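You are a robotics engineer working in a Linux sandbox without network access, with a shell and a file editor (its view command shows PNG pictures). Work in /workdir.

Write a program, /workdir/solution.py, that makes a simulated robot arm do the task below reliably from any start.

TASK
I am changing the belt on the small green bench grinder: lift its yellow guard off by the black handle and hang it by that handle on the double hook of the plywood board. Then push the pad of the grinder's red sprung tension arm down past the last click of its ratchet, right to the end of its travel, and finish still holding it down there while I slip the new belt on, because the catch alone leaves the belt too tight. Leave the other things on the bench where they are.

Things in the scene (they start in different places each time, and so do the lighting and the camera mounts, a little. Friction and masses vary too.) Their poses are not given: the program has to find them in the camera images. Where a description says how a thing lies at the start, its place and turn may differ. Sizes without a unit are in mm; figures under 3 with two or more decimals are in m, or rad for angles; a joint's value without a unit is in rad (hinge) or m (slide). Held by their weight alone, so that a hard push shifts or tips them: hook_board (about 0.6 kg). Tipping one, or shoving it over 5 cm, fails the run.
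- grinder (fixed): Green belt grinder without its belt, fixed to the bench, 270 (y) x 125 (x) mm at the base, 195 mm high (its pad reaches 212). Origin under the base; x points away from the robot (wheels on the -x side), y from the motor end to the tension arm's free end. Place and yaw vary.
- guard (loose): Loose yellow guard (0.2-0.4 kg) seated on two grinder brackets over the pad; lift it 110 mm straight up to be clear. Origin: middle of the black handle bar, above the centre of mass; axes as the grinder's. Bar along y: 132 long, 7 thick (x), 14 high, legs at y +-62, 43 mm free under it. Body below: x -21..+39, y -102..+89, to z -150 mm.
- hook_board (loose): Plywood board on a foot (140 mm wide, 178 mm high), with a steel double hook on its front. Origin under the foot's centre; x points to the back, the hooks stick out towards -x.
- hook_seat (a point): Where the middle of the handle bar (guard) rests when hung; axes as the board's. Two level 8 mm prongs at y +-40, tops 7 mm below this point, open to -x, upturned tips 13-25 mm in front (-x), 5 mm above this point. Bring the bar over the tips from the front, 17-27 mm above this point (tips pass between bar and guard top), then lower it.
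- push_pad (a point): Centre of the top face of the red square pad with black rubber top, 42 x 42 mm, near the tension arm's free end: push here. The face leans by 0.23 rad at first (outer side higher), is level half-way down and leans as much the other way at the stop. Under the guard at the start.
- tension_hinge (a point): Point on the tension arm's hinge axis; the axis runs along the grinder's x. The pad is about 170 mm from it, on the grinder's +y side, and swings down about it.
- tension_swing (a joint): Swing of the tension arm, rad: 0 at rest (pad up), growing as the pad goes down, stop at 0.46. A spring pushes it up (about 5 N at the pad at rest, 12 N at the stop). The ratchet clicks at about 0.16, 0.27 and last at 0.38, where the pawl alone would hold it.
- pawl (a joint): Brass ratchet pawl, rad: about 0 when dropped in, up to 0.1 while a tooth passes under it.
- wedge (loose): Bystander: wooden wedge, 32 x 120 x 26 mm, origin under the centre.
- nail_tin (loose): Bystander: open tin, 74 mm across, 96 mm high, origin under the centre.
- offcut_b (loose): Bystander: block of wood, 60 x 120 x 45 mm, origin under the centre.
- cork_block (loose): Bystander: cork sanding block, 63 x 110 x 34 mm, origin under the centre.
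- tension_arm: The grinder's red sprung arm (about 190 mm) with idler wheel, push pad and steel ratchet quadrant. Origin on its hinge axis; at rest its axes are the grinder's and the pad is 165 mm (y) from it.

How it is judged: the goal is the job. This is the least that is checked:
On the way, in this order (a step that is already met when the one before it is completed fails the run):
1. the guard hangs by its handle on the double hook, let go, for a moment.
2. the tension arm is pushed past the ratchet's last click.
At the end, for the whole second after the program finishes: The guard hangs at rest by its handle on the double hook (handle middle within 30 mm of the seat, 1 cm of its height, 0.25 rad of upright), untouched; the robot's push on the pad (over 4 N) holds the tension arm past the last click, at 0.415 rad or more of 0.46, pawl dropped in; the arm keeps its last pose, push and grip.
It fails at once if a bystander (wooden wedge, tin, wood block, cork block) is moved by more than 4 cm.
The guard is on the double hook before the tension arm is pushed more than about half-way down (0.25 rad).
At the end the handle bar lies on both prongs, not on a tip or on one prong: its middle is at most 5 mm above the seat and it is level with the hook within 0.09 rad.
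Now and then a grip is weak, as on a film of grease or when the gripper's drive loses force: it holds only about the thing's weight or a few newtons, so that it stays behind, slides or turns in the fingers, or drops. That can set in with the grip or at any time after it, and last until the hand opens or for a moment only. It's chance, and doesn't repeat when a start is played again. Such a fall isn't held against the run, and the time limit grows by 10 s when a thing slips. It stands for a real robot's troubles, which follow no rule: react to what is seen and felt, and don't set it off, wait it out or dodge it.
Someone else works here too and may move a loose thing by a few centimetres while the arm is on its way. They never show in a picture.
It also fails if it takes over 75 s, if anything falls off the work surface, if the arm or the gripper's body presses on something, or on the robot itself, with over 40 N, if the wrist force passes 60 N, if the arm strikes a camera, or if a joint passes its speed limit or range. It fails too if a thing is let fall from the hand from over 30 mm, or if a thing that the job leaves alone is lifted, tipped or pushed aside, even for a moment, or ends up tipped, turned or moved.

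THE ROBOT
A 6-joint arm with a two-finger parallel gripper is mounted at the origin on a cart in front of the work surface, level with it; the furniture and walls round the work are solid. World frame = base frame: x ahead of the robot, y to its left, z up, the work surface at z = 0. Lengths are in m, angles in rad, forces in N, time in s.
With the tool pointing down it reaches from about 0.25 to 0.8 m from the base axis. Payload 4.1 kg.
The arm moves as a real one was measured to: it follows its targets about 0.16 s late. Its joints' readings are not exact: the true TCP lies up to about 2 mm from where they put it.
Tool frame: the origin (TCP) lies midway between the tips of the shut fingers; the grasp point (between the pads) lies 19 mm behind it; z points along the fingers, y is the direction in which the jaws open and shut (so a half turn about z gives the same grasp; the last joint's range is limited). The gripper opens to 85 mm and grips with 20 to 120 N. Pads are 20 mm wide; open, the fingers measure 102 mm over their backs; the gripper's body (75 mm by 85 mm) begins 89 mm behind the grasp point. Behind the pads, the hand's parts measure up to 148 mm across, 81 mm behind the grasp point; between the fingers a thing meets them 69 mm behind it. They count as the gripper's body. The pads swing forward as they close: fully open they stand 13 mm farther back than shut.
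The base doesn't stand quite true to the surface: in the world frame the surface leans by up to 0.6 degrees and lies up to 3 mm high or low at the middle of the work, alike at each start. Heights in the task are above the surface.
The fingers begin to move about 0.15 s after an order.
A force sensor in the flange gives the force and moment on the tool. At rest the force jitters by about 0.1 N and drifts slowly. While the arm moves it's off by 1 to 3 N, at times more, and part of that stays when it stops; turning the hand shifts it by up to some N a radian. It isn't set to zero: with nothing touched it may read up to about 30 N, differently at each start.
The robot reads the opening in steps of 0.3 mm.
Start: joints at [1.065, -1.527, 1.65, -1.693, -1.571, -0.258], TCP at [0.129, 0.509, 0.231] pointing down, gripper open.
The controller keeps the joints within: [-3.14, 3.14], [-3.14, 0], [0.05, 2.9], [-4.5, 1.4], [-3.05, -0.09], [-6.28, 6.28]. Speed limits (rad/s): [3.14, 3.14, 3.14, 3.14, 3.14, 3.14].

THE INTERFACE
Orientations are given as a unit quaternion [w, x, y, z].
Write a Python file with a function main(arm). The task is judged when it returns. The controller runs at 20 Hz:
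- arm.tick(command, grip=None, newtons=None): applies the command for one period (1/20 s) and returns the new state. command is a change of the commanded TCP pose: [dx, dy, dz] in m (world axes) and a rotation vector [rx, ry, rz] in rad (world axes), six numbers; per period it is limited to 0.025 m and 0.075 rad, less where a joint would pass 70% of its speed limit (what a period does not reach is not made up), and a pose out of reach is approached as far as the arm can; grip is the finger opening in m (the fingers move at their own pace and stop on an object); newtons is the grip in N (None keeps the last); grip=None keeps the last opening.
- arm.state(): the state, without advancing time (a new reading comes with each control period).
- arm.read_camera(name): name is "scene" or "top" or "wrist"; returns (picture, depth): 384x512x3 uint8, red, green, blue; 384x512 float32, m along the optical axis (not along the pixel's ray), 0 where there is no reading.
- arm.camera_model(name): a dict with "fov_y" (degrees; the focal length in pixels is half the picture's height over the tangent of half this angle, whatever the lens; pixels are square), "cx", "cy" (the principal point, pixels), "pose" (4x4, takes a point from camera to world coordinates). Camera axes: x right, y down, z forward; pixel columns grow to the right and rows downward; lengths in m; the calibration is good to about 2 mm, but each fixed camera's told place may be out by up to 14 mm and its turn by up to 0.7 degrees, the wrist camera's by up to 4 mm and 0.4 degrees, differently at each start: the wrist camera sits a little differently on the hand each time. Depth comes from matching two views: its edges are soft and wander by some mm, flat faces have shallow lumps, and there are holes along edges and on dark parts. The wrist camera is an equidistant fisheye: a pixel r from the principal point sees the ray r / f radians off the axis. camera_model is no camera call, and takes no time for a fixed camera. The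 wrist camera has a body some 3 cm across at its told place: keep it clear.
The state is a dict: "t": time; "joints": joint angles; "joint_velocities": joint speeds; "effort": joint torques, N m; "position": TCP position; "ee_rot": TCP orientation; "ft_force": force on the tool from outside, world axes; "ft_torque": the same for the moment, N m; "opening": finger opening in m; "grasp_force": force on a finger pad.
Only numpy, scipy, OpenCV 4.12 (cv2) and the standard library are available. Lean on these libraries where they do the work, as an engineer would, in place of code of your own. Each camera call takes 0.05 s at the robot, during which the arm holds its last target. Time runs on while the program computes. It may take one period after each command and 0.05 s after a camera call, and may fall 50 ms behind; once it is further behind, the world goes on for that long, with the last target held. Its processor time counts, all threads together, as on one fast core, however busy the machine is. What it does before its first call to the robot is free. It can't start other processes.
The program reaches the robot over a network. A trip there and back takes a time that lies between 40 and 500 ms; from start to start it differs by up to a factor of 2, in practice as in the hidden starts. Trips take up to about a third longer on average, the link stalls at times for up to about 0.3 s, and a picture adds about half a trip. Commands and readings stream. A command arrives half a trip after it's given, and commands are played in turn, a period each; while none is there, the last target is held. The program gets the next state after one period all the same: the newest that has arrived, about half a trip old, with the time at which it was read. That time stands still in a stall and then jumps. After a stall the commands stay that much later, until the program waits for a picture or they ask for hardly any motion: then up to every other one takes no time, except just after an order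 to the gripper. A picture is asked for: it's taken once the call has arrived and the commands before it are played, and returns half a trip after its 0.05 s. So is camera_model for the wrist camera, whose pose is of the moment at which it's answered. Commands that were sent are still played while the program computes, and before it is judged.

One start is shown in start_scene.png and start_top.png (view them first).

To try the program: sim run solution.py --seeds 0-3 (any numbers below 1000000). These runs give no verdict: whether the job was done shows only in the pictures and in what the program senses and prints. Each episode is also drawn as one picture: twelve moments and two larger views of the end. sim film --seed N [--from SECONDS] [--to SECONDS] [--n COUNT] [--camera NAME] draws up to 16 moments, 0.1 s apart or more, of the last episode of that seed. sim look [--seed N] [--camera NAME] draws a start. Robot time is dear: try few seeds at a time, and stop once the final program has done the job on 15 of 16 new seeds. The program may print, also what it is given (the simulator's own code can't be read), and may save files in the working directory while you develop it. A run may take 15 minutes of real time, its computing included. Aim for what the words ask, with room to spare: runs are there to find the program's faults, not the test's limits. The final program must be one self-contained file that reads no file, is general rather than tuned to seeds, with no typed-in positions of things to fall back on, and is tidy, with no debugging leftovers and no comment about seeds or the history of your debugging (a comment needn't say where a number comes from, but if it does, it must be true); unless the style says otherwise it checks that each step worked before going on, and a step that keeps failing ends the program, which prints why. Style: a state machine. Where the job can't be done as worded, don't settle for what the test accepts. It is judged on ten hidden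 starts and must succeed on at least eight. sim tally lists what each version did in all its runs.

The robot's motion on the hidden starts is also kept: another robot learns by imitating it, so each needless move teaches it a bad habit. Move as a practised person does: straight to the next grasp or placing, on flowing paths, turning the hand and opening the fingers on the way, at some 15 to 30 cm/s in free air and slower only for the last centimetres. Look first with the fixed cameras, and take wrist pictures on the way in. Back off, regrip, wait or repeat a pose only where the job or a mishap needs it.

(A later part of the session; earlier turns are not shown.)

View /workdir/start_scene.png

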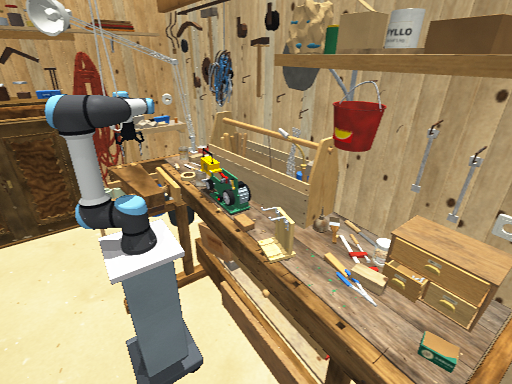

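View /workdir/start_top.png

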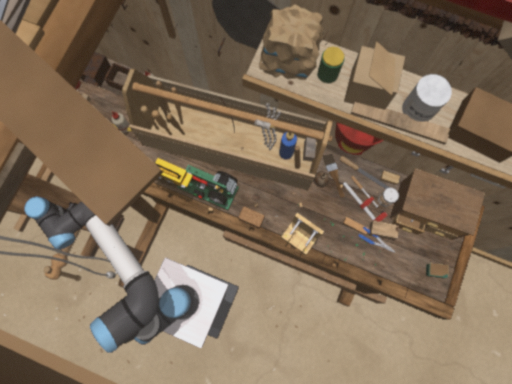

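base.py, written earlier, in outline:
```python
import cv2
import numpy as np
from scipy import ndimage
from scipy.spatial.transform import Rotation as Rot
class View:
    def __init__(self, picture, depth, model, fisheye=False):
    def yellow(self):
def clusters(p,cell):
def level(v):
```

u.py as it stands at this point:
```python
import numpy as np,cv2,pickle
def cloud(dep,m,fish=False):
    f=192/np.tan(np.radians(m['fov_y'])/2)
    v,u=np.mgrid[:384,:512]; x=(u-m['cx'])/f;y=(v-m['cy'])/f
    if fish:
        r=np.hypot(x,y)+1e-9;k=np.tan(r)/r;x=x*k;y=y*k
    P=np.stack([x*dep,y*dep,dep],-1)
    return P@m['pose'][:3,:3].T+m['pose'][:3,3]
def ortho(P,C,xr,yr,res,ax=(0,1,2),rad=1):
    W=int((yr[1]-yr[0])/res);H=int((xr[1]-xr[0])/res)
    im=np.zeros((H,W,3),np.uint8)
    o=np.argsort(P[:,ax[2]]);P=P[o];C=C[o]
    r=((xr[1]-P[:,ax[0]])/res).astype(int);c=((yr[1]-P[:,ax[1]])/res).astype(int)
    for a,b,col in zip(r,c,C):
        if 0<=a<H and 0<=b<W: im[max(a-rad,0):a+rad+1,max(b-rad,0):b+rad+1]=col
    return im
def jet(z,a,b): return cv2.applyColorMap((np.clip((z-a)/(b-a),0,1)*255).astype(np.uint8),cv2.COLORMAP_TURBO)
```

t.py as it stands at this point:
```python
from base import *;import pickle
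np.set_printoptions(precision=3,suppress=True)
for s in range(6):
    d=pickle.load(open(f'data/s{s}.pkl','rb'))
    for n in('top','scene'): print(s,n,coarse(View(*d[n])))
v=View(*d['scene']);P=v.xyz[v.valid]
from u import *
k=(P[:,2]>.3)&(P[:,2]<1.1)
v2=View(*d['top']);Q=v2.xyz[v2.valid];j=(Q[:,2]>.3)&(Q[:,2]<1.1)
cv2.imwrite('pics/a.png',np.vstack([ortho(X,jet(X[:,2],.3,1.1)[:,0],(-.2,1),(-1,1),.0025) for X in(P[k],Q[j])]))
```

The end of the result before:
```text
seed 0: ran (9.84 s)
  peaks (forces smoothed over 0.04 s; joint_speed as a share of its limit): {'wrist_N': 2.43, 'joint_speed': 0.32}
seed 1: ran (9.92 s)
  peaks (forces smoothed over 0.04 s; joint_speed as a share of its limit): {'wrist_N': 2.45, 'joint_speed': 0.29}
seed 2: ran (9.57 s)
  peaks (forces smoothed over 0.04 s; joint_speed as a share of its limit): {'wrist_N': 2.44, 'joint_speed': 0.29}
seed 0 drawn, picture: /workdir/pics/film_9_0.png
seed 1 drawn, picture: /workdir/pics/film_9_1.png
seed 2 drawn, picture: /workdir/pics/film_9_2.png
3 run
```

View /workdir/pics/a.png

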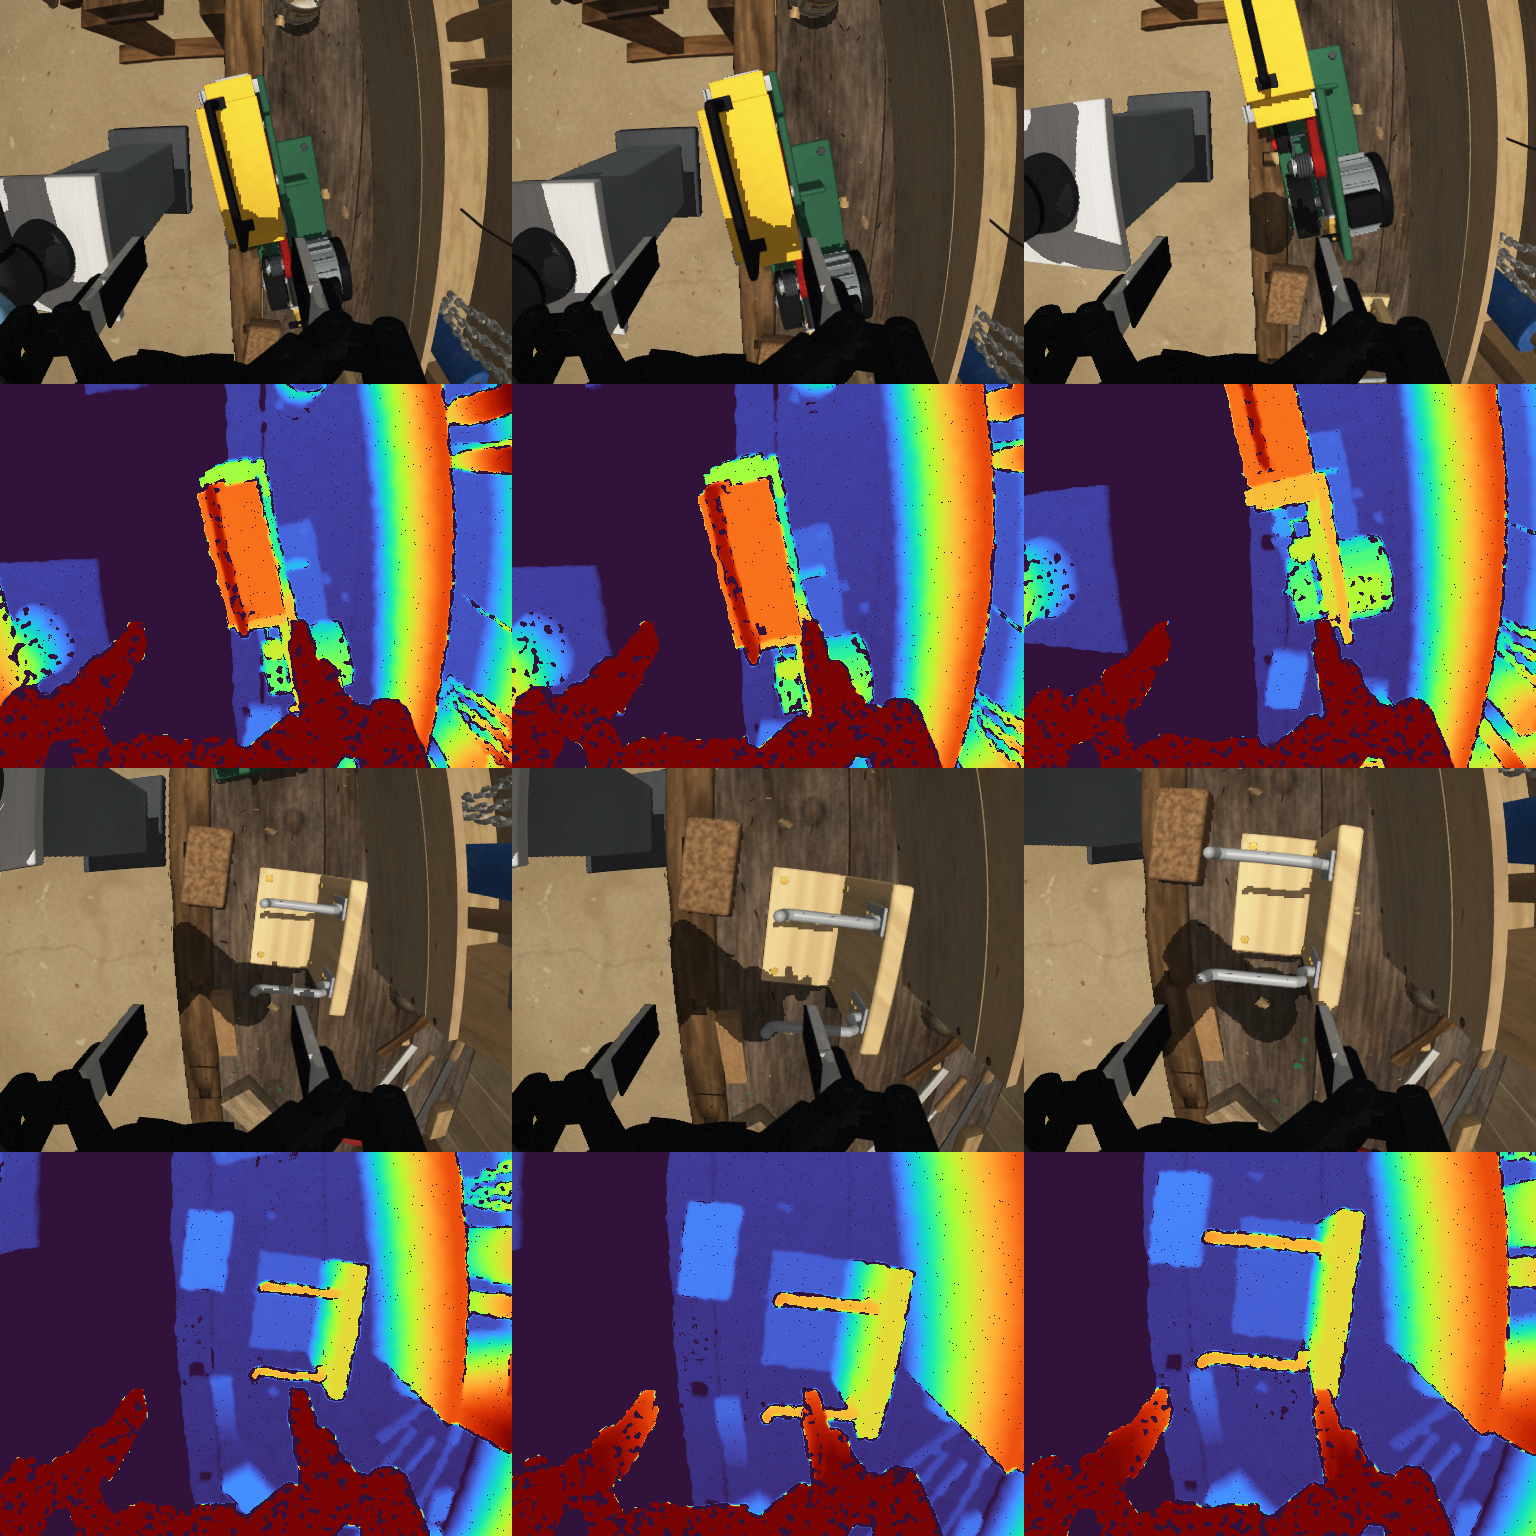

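```bash
cd /workdir; cat > t.py <<'E'
from base import *;from u import *
np.set_printoptions(precision=4,suppress=True,linewidth=160)
def rect(p):
    (cx,cy),(w,h),a=cv2.minAreaRect((p[:,:2]*1000).astype(np.float32));a=np.radians(a)
    if w>h: w,h=h,w;a+=np.pi/2
    a=(a+np.pi/2)%np.pi-np.pi/2
    return np.array([cx,cy,0])/1000,a,w,h
def grid(im):
    im=im.copy();im[::40]=90;im[:,::40]=90;return im
out=[]
for k in (39680,10766,2979):
    d=pickle.load(open(f'data/e1_{k}.pkl','rb'))
    for n in('g1','g2'):
        v=View(*d[n],True);P=v.xyz;y=P[v.valid&v.yellow()&(P[...,2]>.2)];z=np.median(y[:,2]);t=clusters(y[abs(y[:,2]-z)<.004],.015)[0]
        c,a,w,h=rect(t);L=(P-c)@Rot.from_euler('z',a).as_matrix()
        b=L[v.valid&(abs(L[...,0])<.03)&(abs(L[...,1])<.08)&(L[...,2]>z+.045)&(L[...,2]<z+.07)]
        print(k,n,c,'%.3f %.1f %.1f z %.4f'%(a,w,h,z),'bar',np.percentile(b,[2,50,98],axis=0).T.ravel(),'tab',np.median(P[v.valid&(abs(P[...,2])<.01)][:,2]))
    if k==39680:
        m=v.valid&(abs(L[...,0])<.1)&(abs(L[...,1])<.14);C=v.rgb[m][:,::-1];Q=L[m]
        out.append(np.hstack([grid(ortho(Q,C,(-.1,.1),(-.14,.14),.0005)),grid(ortho(Q,C,(.1,.3),(-.14,.14),.0005,(2,1,0),0)[:400]) if 0 else grid(ortho(Q,C,(.0999,.3),(-.14,.14),.0005,(2,1,0),0)),grid(ortho(Q,C,(.0999,.3),(-.1,.1),.0005,(2,0,1),0))]))
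    for n in('b1','b2','b3'):
        v=View(*d[n],True);P=v.xyz
        cs=clusters(P[v.valid&(abs(P[...,2]-.178)<.005)],.005);t=min(cs[:2],key=lambda c:np.ptp(c[:,1]) if len(c)>300 else 9);z=np.median(t[:,2]);t=t[abs(t[:,2]-z)<.002]
        c,a,w,h=rect(t);L=(P-c)@Rot.from_euler('z',a).as_matrix()
        print(k,n,c,'%.3f %.1f %.1f z %.4f'%(a,w,h,z),'tab',np.median(P[v.valid&(abs(P[...,2])<.01)][:,2]))
        for s in(1,-1):
            b=L[v.valid&(abs(L[...,0]+.06)<.06)&(abs(L[...,1]-s*.04)<.015)&(L[...,2]>z+.01)&(L[...,2]<z+.045)]
            print('     ',np.percentile(b,[1,50,99],axis=0).T.ravel())
    if k!=2979:
        m=v.valid&(abs(L[...,0]+.04)<.08)&(abs(L[...,1])<.14);C=v.rgb[m][:,::-1];Q=L[m]
        out.append(np.hstack([grid(ortho(Q,C,(-.14,.06),(-.14,.14),.0005)),grid(ortho(Q,C,(.0999,.3),(-.14,.14),.0005,(2,1,0),0)),grid(ortho(Q,C,(.0999,.3),(-.14,.06),.0005,(2,0,1),0))]))
cv2.imwrite('pics/a.png',np.vstack(out))
for p,s in d['log'][:60:2]: print(round(s['t'],2),p,s['position'],s['ft_force'])
s=d['g1_s'];T=np.eye(4);T[:3,:3]=Rot.from_quat(s['ee_rot'],scalar_first=True).as_matrix();T[:3,3]=s['position'];print(np.linalg.inv(T)@d['g1'][2]['pose'])
E
python3 t.py
```

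View /workdir/pics/a.png

```text
39680 g1 [0.426  0.2053 0.    ] 0.221 58.5 145.5 z 0.2271 bar [-0.013  -0.0084 -0.0051 -0.0488  0.0194  0.0728  0.2731  0.2831  0.2855] tab 0.0004015291863915804
39680 g2 [0.4261 0.2072 0.    ] 0.213 59.2 142.4 z 0.2268 bar [-0.0135 -0.0085 -0.0054 -0.0498  0.0189  0.0721  0.2731  0.2829  0.2851] tab -2.1593972346412027e-05
39680 b1 [ 0.5932 -0.2671  0.    ] -0.139 48.2 135.7 z 0.1749 tab -0.0032955819277787346
      [-0.0757 -0.0435 -0.0061  0.0329  0.0375  0.0416  0.1854  0.1946  0.207 ]
      [-0.0725 -0.0402 -0.004  -0.0478 -0.0416 -0.0377  0.1851  0.1935  0.2062]
39680 b2 [ 0.5861 -0.2668  0.    ] -0.098 62.0 135.9 z 0.1747 tab -0.0037187801394639453
      [-0.0666 -0.0357 -0.0009  0.0352  0.0401  0.0431  0.1853  0.1948  0.2074]
      [-0.067  -0.0435 -0.0007 -0.047  -0.0389 -0.0328  0.1852  0.1935  0.2088]
39680 b3 [ 0.5671 -0.2655  0.    ] -0.113 102.3 136.9 z 0.1759 tab -0.0033582785195549747
      [-0.0489 -0.0258 -0.0006  0.0362  0.0394  0.043   0.187   0.1964  0.209 ]
      [-0.0497 -0.0265 -0.0006 -0.0467 -0.0394 -0.0373  0.1864  0.1953  0.208 ]
10766 g1 [0.4633 0.2228 0.    ] 0.188 58.9 138.7 z 0.2284 bar [-0.0132 -0.0083 -0.0056 -0.0524  0.0141  0.0683  0.2744  0.2841  0.2865] tab 0.002237324426123677
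10766 g2 [0.4632 0.2229 0.    ] 0.195 58.9 138.3 z 0.2279 bar [-0.0132 -0.0078 -0.0052 -0.052   0.0168  0.0696  0.274   0.2837  0.2859] tab 0.002008194222345494
10766 b1 [ 0.4795 -0.4022  0.    ] 0.386 103.7 127.4 z 0.1746 tab -0.0025645783503043806
      [-0.0261 -0.0076 -0.0003  0.0453  0.0517  0.055   0.1849  0.1935  0.1965]
      [-0.0316 -0.0209 -0.0108 -0.0336 -0.0281 -0.025   0.1851  0.1908  0.1941]
10766 b2 [ 0.489 -0.396  0.   ] 0.059 41.2 134.5 z 0.1739 tab -0.0033577123343377924
      [-0.0775 -0.0431 -0.0075  0.0359  0.0415  0.0449  0.1849  0.1934  0.2059]
      [-0.0801 -0.059  -0.01   -0.0464 -0.0373 -0.0293  0.1841  0.1923  0.2055]
10766 b3 [ 0.488  -0.3964  0.    ] 0.020 43.4 134.9 z 0.1750 tab -0.002678739203679781
      [-0.0772 -0.0385 -0.0073  0.0353  0.0389  0.0425  0.1857  0.1946  0.207 ]
      [-0.1042 -0.0417 -0.0064 -0.0465 -0.0399 -0.0374  0.1855  0.1936  0.2142]
2979 g1 [0.4492 0.2768 0.    ] 0.182 58.8 137.3 z 0.2272 bar [-0.013  -0.0087 -0.006  -0.0518  0.0109  0.0671  0.2729  0.2827  0.2852] tab 0.0007355123987411449
2979 g2 [0.4489 0.2767 0.    ] 0.179 58.8 139.3 z 0.2268 bar [-0.0131 -0.0085 -0.0059 -0.0536  0.0191  0.0707  0.2728  0.2828  0.285 ] tab 0.0006283865761142482
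2979 b1 [ 0.5336 -0.3085  0.    ] -0.394 89.4 130.9 z 0.1744 tab -0.003732842955747606
      [-0.0642 -0.0264 -0.0012  0.0251  0.0295  0.0365  0.1849  0.1935  0.2009]
      [-0.0526 -0.028  -0.001  -0.0549 -0.0512 -0.0455  0.185   0.1926  0.2034]
2979 b2 [ 0.5431 -0.3205  0.    ] 0.138 89.1 129.1 z 0.1740 tab -0.004150187563165597
      [-0.0296 -0.0103 -0.0003  0.0444  0.0512  0.0549  0.1854  0.1933  0.195 ]
      [-0.0592 -0.0247 -0.0169 -0.041  -0.0275 -0.0251  0.1845  0.1907  0.2065]
2979 b3 [ 0.5187 -0.3078  0.    ] -0.220 99.9 130.9 z 0.1748 tab -0.0036126083793081576
      [-0.0504 -0.0269 -0.0006  0.0333  0.0367  0.0398  0.1853  0.1946  0.207 ]
      [-0.0484 -0.0261 -0.0007 -0.0484 -0.042  -0.0395  0.1855  0.1933  0.2054]
0.27 [0.1301 0.508  0.2326] [0.1288 0.509  0.2312] [ -0.1926  -2.7379 -10.7089]
0.38 [0.1403 0.5005 0.2435] [0.1289 0.5088 0.2313] [ -0.4838  -2.4009 -11.5048]
0.47 [0.1591 0.4867 0.2634] [0.1312 0.507  0.2336] [ -0.5554  -1.7593 -12.7247]
0.57 [0.183  0.4691 0.2888] [0.1402 0.5005 0.2431] [ -1.1076  -0.6783 -12.1317]
0.68 [0.2081 0.4507 0.3155] [0.1587 0.4876 0.2625] [ -1.0878  -0.9467 -12.5493]
0.77 [0.2299 0.4347 0.3387] [0.1792 0.4731 0.284 ] [ -0.3643  -3.764  -12.3015]
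0.87 [0.2448 0.4238 0.3544] [0.203  0.4561 0.3093] [  0.961   -3.6173 -10.5642]
0.97 [0.25 0.42 0.36] [0.2244 0.4403 0.3321] [-0.4552 -2.7523 -7.8705]
1.07 [0.2554 0.4156 0.36  ] [0.2406 0.428  0.3495] [ 0.3857 -4.0242 -9.4152]
1.18 [0.2711 0.4029 0.36  ] [0.2482 0.4218 0.3569] [ -1.3455  -2.6687 -10.5724]
1.27 [0.2951 0.3835 0.36  ] [0.2564 0.4151 0.3591] [-1.9913 -2.6475 -9.77  ]
1.37 [0.3246 0.3596 0.36  ] [0.2699 0.4043 0.3598] [ -1.9973  -2.2721 -12.5465]
1.48 [0.3559 0.3343 0.36  ] [0.294  0.3852 0.36  ] [ -0.3257  -1.4497 -13.0379]
1.57 [0.3853 0.3104 0.36  ] [0.3194 0.3651 0.3601] [ -1.7735  -0.8333 -10.8656]
1.67 [0.4093 0.291  0.36  ] [0.3482 0.3419 0.36  ] [ -1.8505  -1.5375 -11.8052]
1.77 [0.425  0.2783 0.36  ] [0.3763 0.3192 0.3601] [  0.8063  -3.6722 -11.7209]
1.87 [0.4304 0.2739 0.36  ] [0.4006 0.2991 0.36  ] [  0.8153  -3.4193 -10.8611]
1.98 [0.4304 0.2739 0.36  ] [0.419  0.2838 0.3599] [ -0.2584  -2.2948 -11.8627]
2.07 [0.4304 0.2739 0.36  ] [0.4266 0.2773 0.3599] [  0.6917  -3.245  -11.4616]
2.17 [0.4304 0.2739 0.36  ] [0.4294 0.2748 0.3599] [ -0.484   -2.2948 -10.606 ]
2.48 [0.4304 0.2739 0.3475] [0.4304 0.2739 0.36  ] [ -0.7375  -2.1905 -10.5554]
2.58 [0.4304 0.2739 0.3225] [0.4306 0.274  0.3583] [-0.6849 -2.0093 -9.0924]
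2.68 [0.4304 0.2739 0.31  ] [0.4309 0.274  0.3472] [-1.2367 -2.3805 -9.3891]
2.79 [0.4304 0.2739 0.31  ] [0.4307 0.274  0.3268] [ -0.0129  -2.3656 -13.5437]
2.88 [0.4304 0.2739 0.31  ] [0.4304 0.2739 0.3157] [ -0.94    -1.7127 -11.8099]
2.99 [0.4304 0.2739 0.31  ] [0.4304 0.2739 0.3115] [  0.3566  -2.7218 -10.6794]
3.32 [0.4304 0.2628 0.3116] [0.4304 0.2739 0.31  ] [ -0.1646  -2.453  -10.1262]
3.4 [0.4304 0.233  0.3158] [0.4304 0.2725 0.3102] [ -0.0002  -1.1397 -10.671 ]
3.51 [0.4304 0.194  0.3214] [0.4305 0.2597 0.3119] [  0.7394   0.3316 -10.1315]
3.61 [0.4304 0.1581 0.3265] [0.4309 0.2349 0.3155] [ -0.6723  -1.1058 -10.7464]
[[ 0.     -0.9624 -0.2717  0.0816]
 [ 1.      0.0002 -0.0005  0.0249]
 [ 0.0005 -0.2717  0.9624 -0.1882]
 [ 0.      0.      0.      1.    ]]
```

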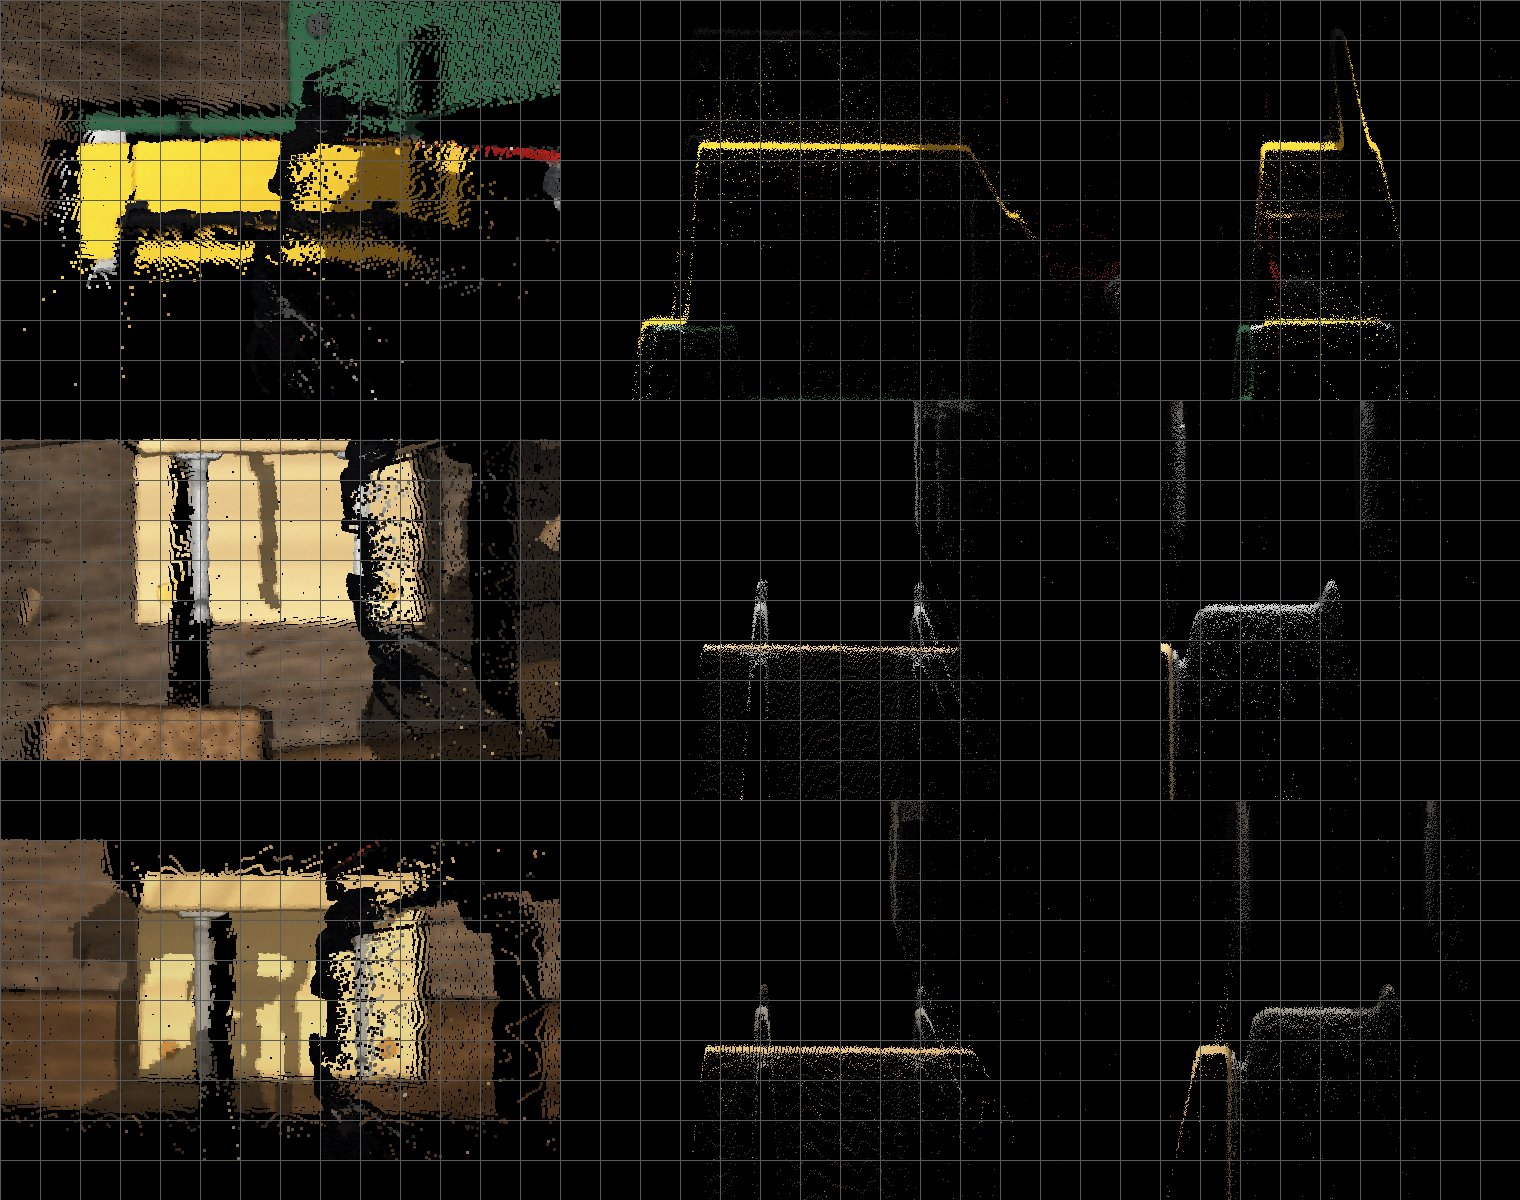

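```bash
cd /workdir; cat > solution.py <<'E'
"""Hang the grinder's guard on the double hook, then hold the tension arm at its stop."""
from typing import NamedTuple

import cv2
import numpy as np
from scipy import ndimage
from scipy.optimize import least_squares
from scipy.spatial.transform import Rotation, Slerp

PERIOD = 0.05
UP = np.array([0.0, 0.0, 1.0])

# Motion (m, rad, s, N).
FAST, MODERATE, SLOW = 0.28, 0.15, 0.06
ACCELERATION = 0.8
TURN_RATE = 1.0
BUMP_FORCE = 15.0

# Gripper.
GRASP_DEPTH = 0.021
OPEN, GRIP_FORCE = 0.045, 100.0

# Guard, from the middle of its handle bar.
PLATE_DROP = 0.050
PLATE_BACK_EDGE = 0.038
PLATE_HALF_LENGTH = 0.067
LIFT = 0.125

# Hook board.
BOARD_HEIGHT = 0.178
PRONG_Y = 0.040
PRONG_RISE = 0.020
SEAT_FROM_EDGE = np.array([-0.069, 0.0, 0.027])
ENTRY = np.array([-0.082, 0.0, 0.023])


class Pose(NamedTuple):
    """A rigid frame: position and rotation."""
    p: np.ndarray
    r: Rotation

    def __matmul__(self, other):
        return Pose(self.at(other.p), self.r * other.r)

    def inverse(self):
        return Pose(-self.r.inv().apply(self.p), self.r.inv())

    def at(self, offset):
        return self.p + self.r.apply(offset)

    def local(self, points):
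        return (points - self.p) @ self.r.as_matrix()

    def shifted(self, offset):
        return Pose(self.at(offset), self.r)

    def raised(self, height):
        return Pose(self.p + height * UP, self.r)

    def at_height(self, z):
        return self.raised(z - self.p[2])


def upright(position, yaw):
    return Pose(np.asarray(position, float), Rotation.from_euler("z", yaw))


# The tool in the frame of what it works on: pointing down, jaws along x, camera on the +y side.
TOOL_DOWN = Rotation.from_matrix([[0, 1, 0], [1, 0, 0], [0, 0, -1]])
HANDLE_GRASP = Pose(-GRASP_DEPTH * UP, TOOL_DOWN)


# ---------------------------------------------------------------- seeing

def pixel_rays(model, fisheye):
    """Per pixel, the point in camera axes at unit depth."""
    rows, columns = np.mgrid[:384, :512]
    focal = 192 / np.tan(np.radians(model["fov_y"]) / 2)
    x, y = (columns - model["cx"]) / focal, (rows - model["cy"]) / focal
    if fisheye:
        angle = np.maximum(np.hypot(x, y), 1e-9)
        x, y = np.array([x, y]) * (np.tan(angle) / angle)
    return np.dstack([x, y, np.ones_like(x)]).astype(np.float32)


def camera_pose(model):
    return Pose(model["pose"][:3, 3], Rotation.from_matrix(model["pose"][:3, :3]))


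class View:
    """One picture, with a world point for each pixel."""

    def __init__(self, picture, depth, rays, camera):
        self.camera = camera
        self.valid = depth > 0
        self.xyz = cv2.transform(rays * depth[..., None], np.c_[camera.r.as_matrix(), camera.p])
        self.hsv = cv2.cvtColor(picture, cv2.COLOR_RGB2HSV)
        self.yellow = self.valid & (cv2.inRange(self.hsv, (18, 165, 50), (36, 255, 255)) > 0)

    def around(self, centre, radius):
        return self.valid & (np.hypot(self.xyz[..., 0] - centre[0], self.xyz[..., 1] - centre[1]) < radius)

    def between(self, low, high):
        return self.valid & (self.xyz[..., 2] > low) & (self.xyz[..., 2] < high)


def clusters(points, cell):
    """Groups of points that are connected as seen from above, largest first."""
    if len(points) == 0:
        return []
    cells = tuple(((points[:, :2] - points[:, :2].min(0)) / cell).astype(int).T)
    grid = np.zeros(np.max(cells, axis=1) + 1, bool)
    grid[cells] = True
    labels, count = ndimage.label(grid, np.ones((3, 3)))
    labels = labels[cells]
    return sorted((points[labels == i + 1] for i in range(count)), key=len, reverse=True)


def solid(mask):
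    """The mask without the thin lines that soft depth edges leave."""
    filled = cv2.morphologyEx(mask.astype(np.uint8), cv2.MORPH_CLOSE, np.ones((3, 3)))
    return mask & (cv2.morphologyEx(filled, cv2.MORPH_OPEN, np.ones((5, 5))) > 0)


def long_axis_yaw(points):
    """Yaw of the frame whose y runs along the points and whose x points ahead."""
    axis = np.linalg.eigh(np.cov(points[:, :2].T))[1][:, 1]
    return np.arctan(-axis[0] / axis[1])


def survey(view):
    """Rough (x, y, z, yaw) of the handle and of the hook's seat from a fixed camera; None if unseen."""
    reach = view.around((0, 0), 0.85) & (view.xyz[..., 0] > 0.25)
    bench = np.median(view.xyz[reach & view.between(-0.06, 0.06)][:, 2])
    handle = seat = None
    yellow = clusters(view.xyz[reach & view.yellow & view.between(bench + 0.17, bench + 0.28)], 0.025)
    if yellow and len(yellow[0]) > 40:
        body = yellow[0]
        middle = np.percentile(body[:, :2], [5, 95], axis=0).mean(0)
        handle = np.r_[middle, np.percentile(body[:, 2], 80) - bench + PLATE_DROP, long_axis_yaw(body)]
    for ridge in clusters(view.xyz[reach & view.between(bench + 0.125, bench + 0.3)], 0.012):
        if len(ridge) < 40:
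            break
        yaw = long_axis_yaw(ridge)
        frame = upright(np.median(ridge, 0), yaw)
        across, along, _ = frame.local(ridge).T
        ends = np.percentile(along, [1, 99])
        top = np.percentile(ridge[:, 2], 95) - bench
        if 0.10 < np.ptp(ends) < 0.18 and np.median(abs(across)) < 0.012 and abs(top - BOARD_HEIGHT) < 0.03:
            x, y, _ = frame.at(SEAT_FROM_EDGE + [0, ends.mean(), 0])
            seat = np.array([x, y, BOARD_HEIGHT + SEAT_FROM_EDGE[2], yaw])
            break
    return handle, seat


def main_plane(points, max_tilt):
    """(centre, normal) of the plane within max_tilt of level that holds most points, or None."""
    random = np.random.default_rng(0)
    sample = points[random.integers(len(points), size=600)]
    a, b, c = sample.reshape(3, -1, 3)
    normals = np.cross(b - a, c - a)
    normals /= np.linalg.norm(normals, axis=1, keepdims=True) + 1e-12
    support = (abs(sample @ normals.T - (a * normals).sum(1)) < 0.002).sum(0)
    support[abs(normals[:, 2]) < np.cos(max_tilt)] = 0
    if support.max() < 100:
        return None
    centre, normal = a[support.argmax()], normals[support.argmax()]
    for _ in range(2):
        inliers = points[abs((points - centre) @ normal) < 0.0025].astype(float)
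        centre, normal = inliers.mean(0), np.linalg.eigh(np.cov(inliers.T))[1][:, 0]
    return centre, normal * np.sign(normal[2])


def locate_guard(view):
    """Pose of a roughly upright guard from its top plate in a wrist view, or None."""
    if view.yellow.sum() < 800 or (plane := main_plane(view.xyz[view.yellow], 0.7)) is None:
        return None
    centre, normal = plane
    on_plane = abs(view.xyz @ normal.astype(np.float32) - centre @ normal) < 0.003
    patches = clusters(view.xyz[solid(view.yellow & on_plane)], 0.02)
    if not patches or len(patches[0]) < 600:
        return None
    plate = patches[0]
    frame = Pose(centre, Rotation.align_vectors([normal], [UP])[0])
    _, (width, length), degrees = cv2.minAreaRect(frame.local(plate)[:, :2].astype(np.float32))
    yaw = np.radians((degrees + 90 * (width > length) + 90) % 180 - 90)
    frame = frame @ upright([0, 0, 0], yaw)
    low, high = np.percentile(frame.local(plate), [0.3, 99.7], axis=0)
    width, length, _ = high - low
    if not (0.03 < width < 0.07 and 0.06 < length < 0.15):
        return None
    # The hand may hide the plate's -y end, and the bar its -x edge.
    y = (low[1] + high[1]) / 2 if length > 2 * PLATE_HALF_LENGTH else high[1] - PLATE_HALF_LENGTH
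    return frame.shifted([high[0] - PLATE_BACK_EDGE, y, PLATE_DROP])


def locate_seat(view, guess):
    """Pose of the hook's seat from the board's top edge and the prongs in a wrist view, or None."""
    near = view.around(guess.at(-SEAT_FROM_EDGE), 0.16) & ~view.yellow
    level = solid(near & view.between(BOARD_HEIGHT - 0.012, BOARD_HEIGHT + 0.010))
    for patch in clusters(view.xyz[level], 0.005)[:4]:
        top = np.percentile(patch[:, 2], 65)
        edge = patch[abs(patch[:, 2] - top) < 0.0025]
        if len(edge) < 250:
            continue
        yaw = long_axis_yaw(edge)
        frame = upright(edge.mean(0), yaw)
        thickness, width, _ = np.ptp(np.percentile(frame.local(edge), [2, 98], axis=0), axis=0)
        if not (0.010 < thickness < 0.026 and 0.07 < width < 0.15):
            continue
        prongs = view.xyz[near & view.between(top + PRONG_RISE - 0.004, top + PRONG_RISE + 0.004)]
        x, y, _ = frame.local(prongs).T
        prongs = prongs[(x > -0.085) & (x < -0.015) & (abs(y) < 0.08)]
        if len(prongs) < 60:
            continue

        def misfit(q):
            board = upright([q[0], q[1], top], q[2])
            return np.r_[0.3 * board.local(edge)[:, 0], abs(board.local(prongs)[:, 1]) - PRONG_Y]

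        # The edge's +y end is under the camera, so it is the one that is surely seen.
        start = frame.at([0, frame.local(edge)[:, 1].max() - 0.07, 0])
        fit = least_squares(misfit, [start[0], start[1], yaw], loss="soft_l1", f_scale=0.003)
        if np.median(abs(fit.fun[len(edge):])) < 0.004:
            return upright([fit.x[0], fit.x[1], frame.p[2]], fit.x[2]).shifted(SEAT_FROM_EDGE)
    return None


# ---------------------------------------------------------------- moving

class Leg(NamedTuple):
    """A stretch of a path: its end, its top speed and the rounding of the corner at its end."""
    pose: Pose
    speed: float = FAST
    rounding: float = 0.0


def plan(start, legs):
    """Tool poses, one per period, along a path with rounded corners and bounded acceleration."""
    corners = np.array([start.p] + [leg.pose.p for leg in legs])
    steps = np.diff(corners, axis=0)
    lengths = np.maximum(np.linalg.norm(steps, axis=1), 1e-4)
    marks = np.r_[0, np.cumsum(lengths)]
    s = np.linspace(0, marks[-1], int(marks[-1] / 0.001) + 5)
    points = np.column_stack([np.interp(s, marks, column) for column in corners.T])
    directions = steps / lengths[:, None]
    for i, leg in enumerate(legs[:-1]):
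        radius = max(min(leg.rounding, marks[i + 1], marks[-1] - marks[i + 1]), 1e-6)
        inside = np.maximum(radius - abs(s - marks[i + 1]), 0)
        points += np.outer(inside ** 2 / (4 * radius), directions[i + 1] - directions[i])
    rotations = Rotation.concatenate([start.r] + [leg.pose.r for leg in legs])
    turns = (rotations[1:] * rotations[:-1].inv()).magnitude()

    top_speeds = np.minimum([leg.speed for leg in legs], TURN_RATE * lengths / (turns + 1e-9))
    squared = top_speeds[np.searchsorted(marks[1:-1], s)] ** 2
    bend = np.linalg.norm(np.diff(points, 2, axis=0), axis=1) / s[1] ** 2
    squared[1:-1] = np.minimum(squared[1:-1], ACCELERATION / (bend + 1e-9))
    squared[[0, -1]] = 0
    ramp = 2 * ACCELERATION * s
    squared = np.minimum.accumulate(squared - ramp) + ramp
    squared = np.minimum.accumulate((squared + ramp)[::-1])[::-1] - ramp
    speed = np.sqrt(np.maximum(squared, 0))
    times = np.r_[0, np.cumsum(2 * s[1] / (speed[1:] + speed[:-1]))]
    reached = np.interp(np.linspace(0, times[-1], int(times[-1] / PERIOD) + 2)[1:], times, s)
    positions = np.column_stack([np.interp(reached, s, column) for column in points.T])
    return map(Pose, positions, Slerp(marks, rotations)(reached))


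class Robot:
    """The arm, with its commanded tool pose, its latest readings and its cameras."""

    def __init__(self, arm):
        self.arm = arm
        self.state = arm.state()
        self.target = self.tool
        model = arm.camera_model("wrist")
        self.wrist_rays = pixel_rays(model, fisheye=True)
        self.wrist_mount = self.tool.inverse() @ camera_pose(model)
        self.tare()

    @property
    def tool(self):
        return Pose(np.array(self.state["position"]), Rotation.from_quat(np.roll(self.state["ee_rot"], -1)))

    @property
    def force(self):
        return self.state["ft_force"] - self.force_zero

    def tare(self):
        self.force_zero = np.array(self.state["ft_force"])

    def bumped(self):
        return np.linalg.norm(self.force) > BUMP_FORCE

    def step(self, pose=None, grip=None):
        pose = pose or self.target
        command = np.r_[pose.p - self.target.p, (pose.r * self.target.r.inv()).as_rotvec()]
        self.state = self.arm.tick(command, grip=grip, newtons=None if grip is None else GRIP_FORCE)
        self.target = pose

    def move(self, *legs, grip=None, until=None):
        """Follow the legs without a halt; False if `until` or a bump cut the move short."""
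        for pose in plan(self.target, legs):
            self.step(pose, grip)
            grip = None
            if until and until():
                return False
        return True

    def wait(self, until, seconds):
        """Hold still until the condition is met; False if it is not met in time."""
        for _ in range(round(seconds / PERIOD)):
            if until():
                return True
            self.step()
        return until()

    def arrive(self, tolerance=0.002):
        self.wait(lambda: np.linalg.norm(self.tool.p - self.target.p) < tolerance, 1.5)

    def fixed_view(self, name):
        model = self.arm.camera_model(name)
        return View(*self.arm.read_camera(name), pixel_rays(model, fisheye=False), camera_pose(model))

    def wrist_view(self):
        self.arrive()
        picture, depth = self.arm.read_camera("wrist")
        self.state = self.arm.state()
        return View(picture, depth, self.wrist_rays, self.tool @ self.wrist_mount)


# ---------------------------------------------------------------- the job
E
cat > rec.py <<'E'

import pickle as _pk
np.set_printoptions(precision=4,suppress=True,linewidth=160)
Pose.__repr__=lambda s:f"{s.p}{s.r.as_euler('xyz')}"
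class _Rec:
    def __init__(s,a): s.a=a;s.log=[];s.pics=[];s.cmd=a.state()['position'].copy();s.key=int(abs(a.state()['ft_force'][0])*1e4);s.models={}
    def state(s): return s.a.state()
    def tick(s,c,**k):
        st=s.a.tick(c,**k);s.cmd=s.cmd+c[:3];s.log.append((s.cmd,st));return st
    def camera_model(s,n):
        m=s.a.camera_model(n);s.models.setdefault(n,(m,s.a.state()));return m
    def read_camera(s,n):
        r=s.a.read_camera(n);s.pics.append((n,r[0],r[1],s.a.state()));return r
_main=main
def main(arm):
    r=_Rec(arm);print('key',r.key)
    try: _main(r)
    finally: _pk.dump(dict(log=r.log,pics=r.pics,models=r.models),open(f'data/r_{r.key}.pkl','wb'))
E
cat > e2m.py <<'E'
def main(arm):
    R=Robot(arm)
    a=[survey(R.fixed_view(n)) for n in('scene','top')];print(a)
    h,s=[np.mean([x for x in q if x is not None],0) for q in zip(*a)]
    h=upright(h[:3],h[3]);s=upright(s[:3],s[3])
    hov=(h@HANDLE_GRASP).raised(.075)
    R.move(Leg(Pose((R.target.p+hov.p)/2,hov.r).at_height(hov.p[2]),FAST,.1),Leg(hov))
    g=locate_guard(R.wrist_view());print('guard',g);R.tare()
    gr=g@HANDLE_GRASP
    R.move(Leg(gr.raised(.04),MODERATE,.02),Leg(gr,.1),grip=OPEN)
    R.step(grip=0);R.wait(lambda:False,1.2);print(R.state['opening'],R.state['grasp_force'],R.force)
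    up=gr.raised(LIFT+.01)
    R.move(Leg(gr.raised(.02),.1),Leg(up,FAST,.025),Leg((s.shifted(ENTRY)@HANDLE_GRASP).at_height(up.p[2]-.02)))
    v=R.wrist_view();g2=locate_guard(v);s=locate_seat(v,s);print(g2 and g2.inverse()@R.tool,s,R.force)
    R.move(Leg(s.shifted(ENTRY)@HANDLE_GRASP))
    v=R.wrist_view();g2=locate_guard(v);s=locate_seat(v,s);print(g2 and g2.inverse()@R.tool,s,R.force)
    H=Pose((g2.inverse()@R.tool).p,TOOL_DOWN)
    R.move(Leg((s@H).raised(ENTRY[2]),.12,.012),Leg(s@H,SLOW));R.arrive(.0005);print(R.force)
    R.step(grip=OPEN);R.wait(lambda:False,.8);print(R.force)
    R.move(Leg(R.target.raised(.07)))
    v=R.wrist_view();g2=locate_guard(v);s2=locate_seat(v,s);print(g2 and s.inverse()@g2,s2)
    R.move(Leg(R.target.at_height(.3),FAST,.05),Leg(gr.at_height(.27)),grip=0)
    R.wrist_view()
    R.move(Leg(gr.shifted([-.04,0,0]).at_height(.25)));R.wrist_view()
    R.move(Leg(gr.shifted([-.04,-.12,0]).at_height(.25)));R.wrist_view()
E
cat solution.py e2m.py rec.py > e2.py; sim run e2.py --seeds 0-1
cat > rp.py <<'E'
import pickle,sys
from solution import *
from u import jet,ortho
np.set_printoptions(precision=4,suppress=True,linewidth=160)
Pose.__repr__=lambda s:f"{s.p}{s.r.as_euler('xyz')}"
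def tool(s): return Pose(s['position'],Rotation.from_quat(np.roll(s['ee_rot'],-1)))
def load(k):
    d=pickle.load(open(f'data/r_{k}.pkl','rb'));V=[]
    for n,im,dep,s in d['pics']:
        m,s0=d['models'][n];c=camera_pose(m)
        if n=='wrist': c=tool(s)@(tool(s0).inverse()@c)
        v=View(im,dep,pixel_rays(m,n=='wrist'),c);v.bgr=im[...,::-1];v.name=n;v.tool=tool(s);v.t=s['t'];V.append(v)
    return V,d['log']
def show(V):
    t=[np.vstack([v.bgr,jet(np.where(v.valid,v.xyz[...,2],-1),-.02,.3)]) for v in V];t+=[t[0]*0]*(-len(t)%4)
    cv2.imwrite('pics/a.png',np.vstack([np.hstack(t[i:i+4]) for i in range(0,len(t),4)]))
if __name__=='__main__':
    V,L=load(sys.argv[1])
    if len(sys.argv)==2: show([v for v in V if v.name=='wrist'][:8])
    else:
        for c,s in L:
            if float(sys.argv[2])<=s['t']<=float(sys.argv[3]): print('%.2f'%s['t'],c,s['position'],(s['ft_force']-L[0][1]['ft_force']).round(1),'%.4f %.1f'%(s['opening'],s['grasp_force']))
E
python3 rp.py 39680
```

View /workdir/pics/a.png

```text
seed 0: ran (21.17 s)
  peaks (forces smoothed over 0.04 s; joint_speed as a share of its limit): {'wrist_N': 11.77, 'joint_speed': 0.4}
  printed:
    key 39680
    [(array([0.4312, 0.1914, 0.2842, 0.3998]), None), (array([0.4356, 0.1887, 0.2893, 0.362 ]), array([ 0.5387, -0.2648,  0.205 , -0.1386]))]
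    guard [0.4172 0.2075 0.2773][0.0095 0.0016 0.2096]
    0.002628 86.2203068844974 [ 1.3429 -0.1909  2.035 ]
    [-0.0015 -0.0017 -0.0211][ 3.1334 -0.0015  1.565 ] [ 0.5381 -0.2619  0.2011][ 0.      0.     -0.1043] [ 3.9039  0.7125 -2.3405]
    [-0.0017 -0.0017 -0.0211][ 3.1339 -0.0012  1.5674] [ 0.5388 -0.2616  0.2016][ 0.      0.     -0.1054] [ 3.9456  0.2669 -2.1187]
    [ 1.4378  2.0967 11.5138]
    [4.1717 0.2796 0.3546]
    [-0.0007 -0.0004  0.0013][0.0105 0.0084 0.0074] [ 0.5391 -0.2618  0.2026][ 0.     0.    -0.109]
seed 1: ran (21.45 s)
  peaks (forces smoothed over 0.04 s; joint_speed as a share of its limit): {'wrist_N': 10.71, 'joint_speed': 0.37}
  printed:
    key 10766
    [(array([0.4728, 0.2153, 0.2785, 0.2751]), array([ 0.4313, -0.3981,  0.205 ,  0.0948])), (array([0.4576, 0.2208, 0.2852, 0.3394]), array([ 0.4174, -0.3744,  0.205 ,  0.0902]))]
    guard [0.4548 0.2202 0.2784][0.0085 0.0006 0.1886]
    0.002628 85.46220570802689 [ 0.1299 -0.7853  1.4769]
    [ 0.0025  0.0026 -0.014 ][ 3.1352 -0.1147  1.5633] [ 0.4302 -0.3979  0.2012][0.     0.     0.0227] [-0.1172 -0.9206 -2.2261]
    [ 0.0026  0.0028 -0.014 ][ 3.1351 -0.1147  1.5643] [ 0.4303 -0.3972  0.201 ][0.     0.     0.0207] [ 0.0068 -1.8204 -1.789 ]
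    [-2.812  -1.2449 10.6661]
    [-0.1442 -1.7887  0.3372]
    [0.     0.0013 0.0008][0.0092 0.003  0.0086] [ 0.4311 -0.3971  0.2019][0.     0.     0.0201]
seed 0 drawn, picture: /workdir/pics/film_11_0.png
seed 1 drawn, picture: /workdir/pics/film_11_1.png
2 run
```

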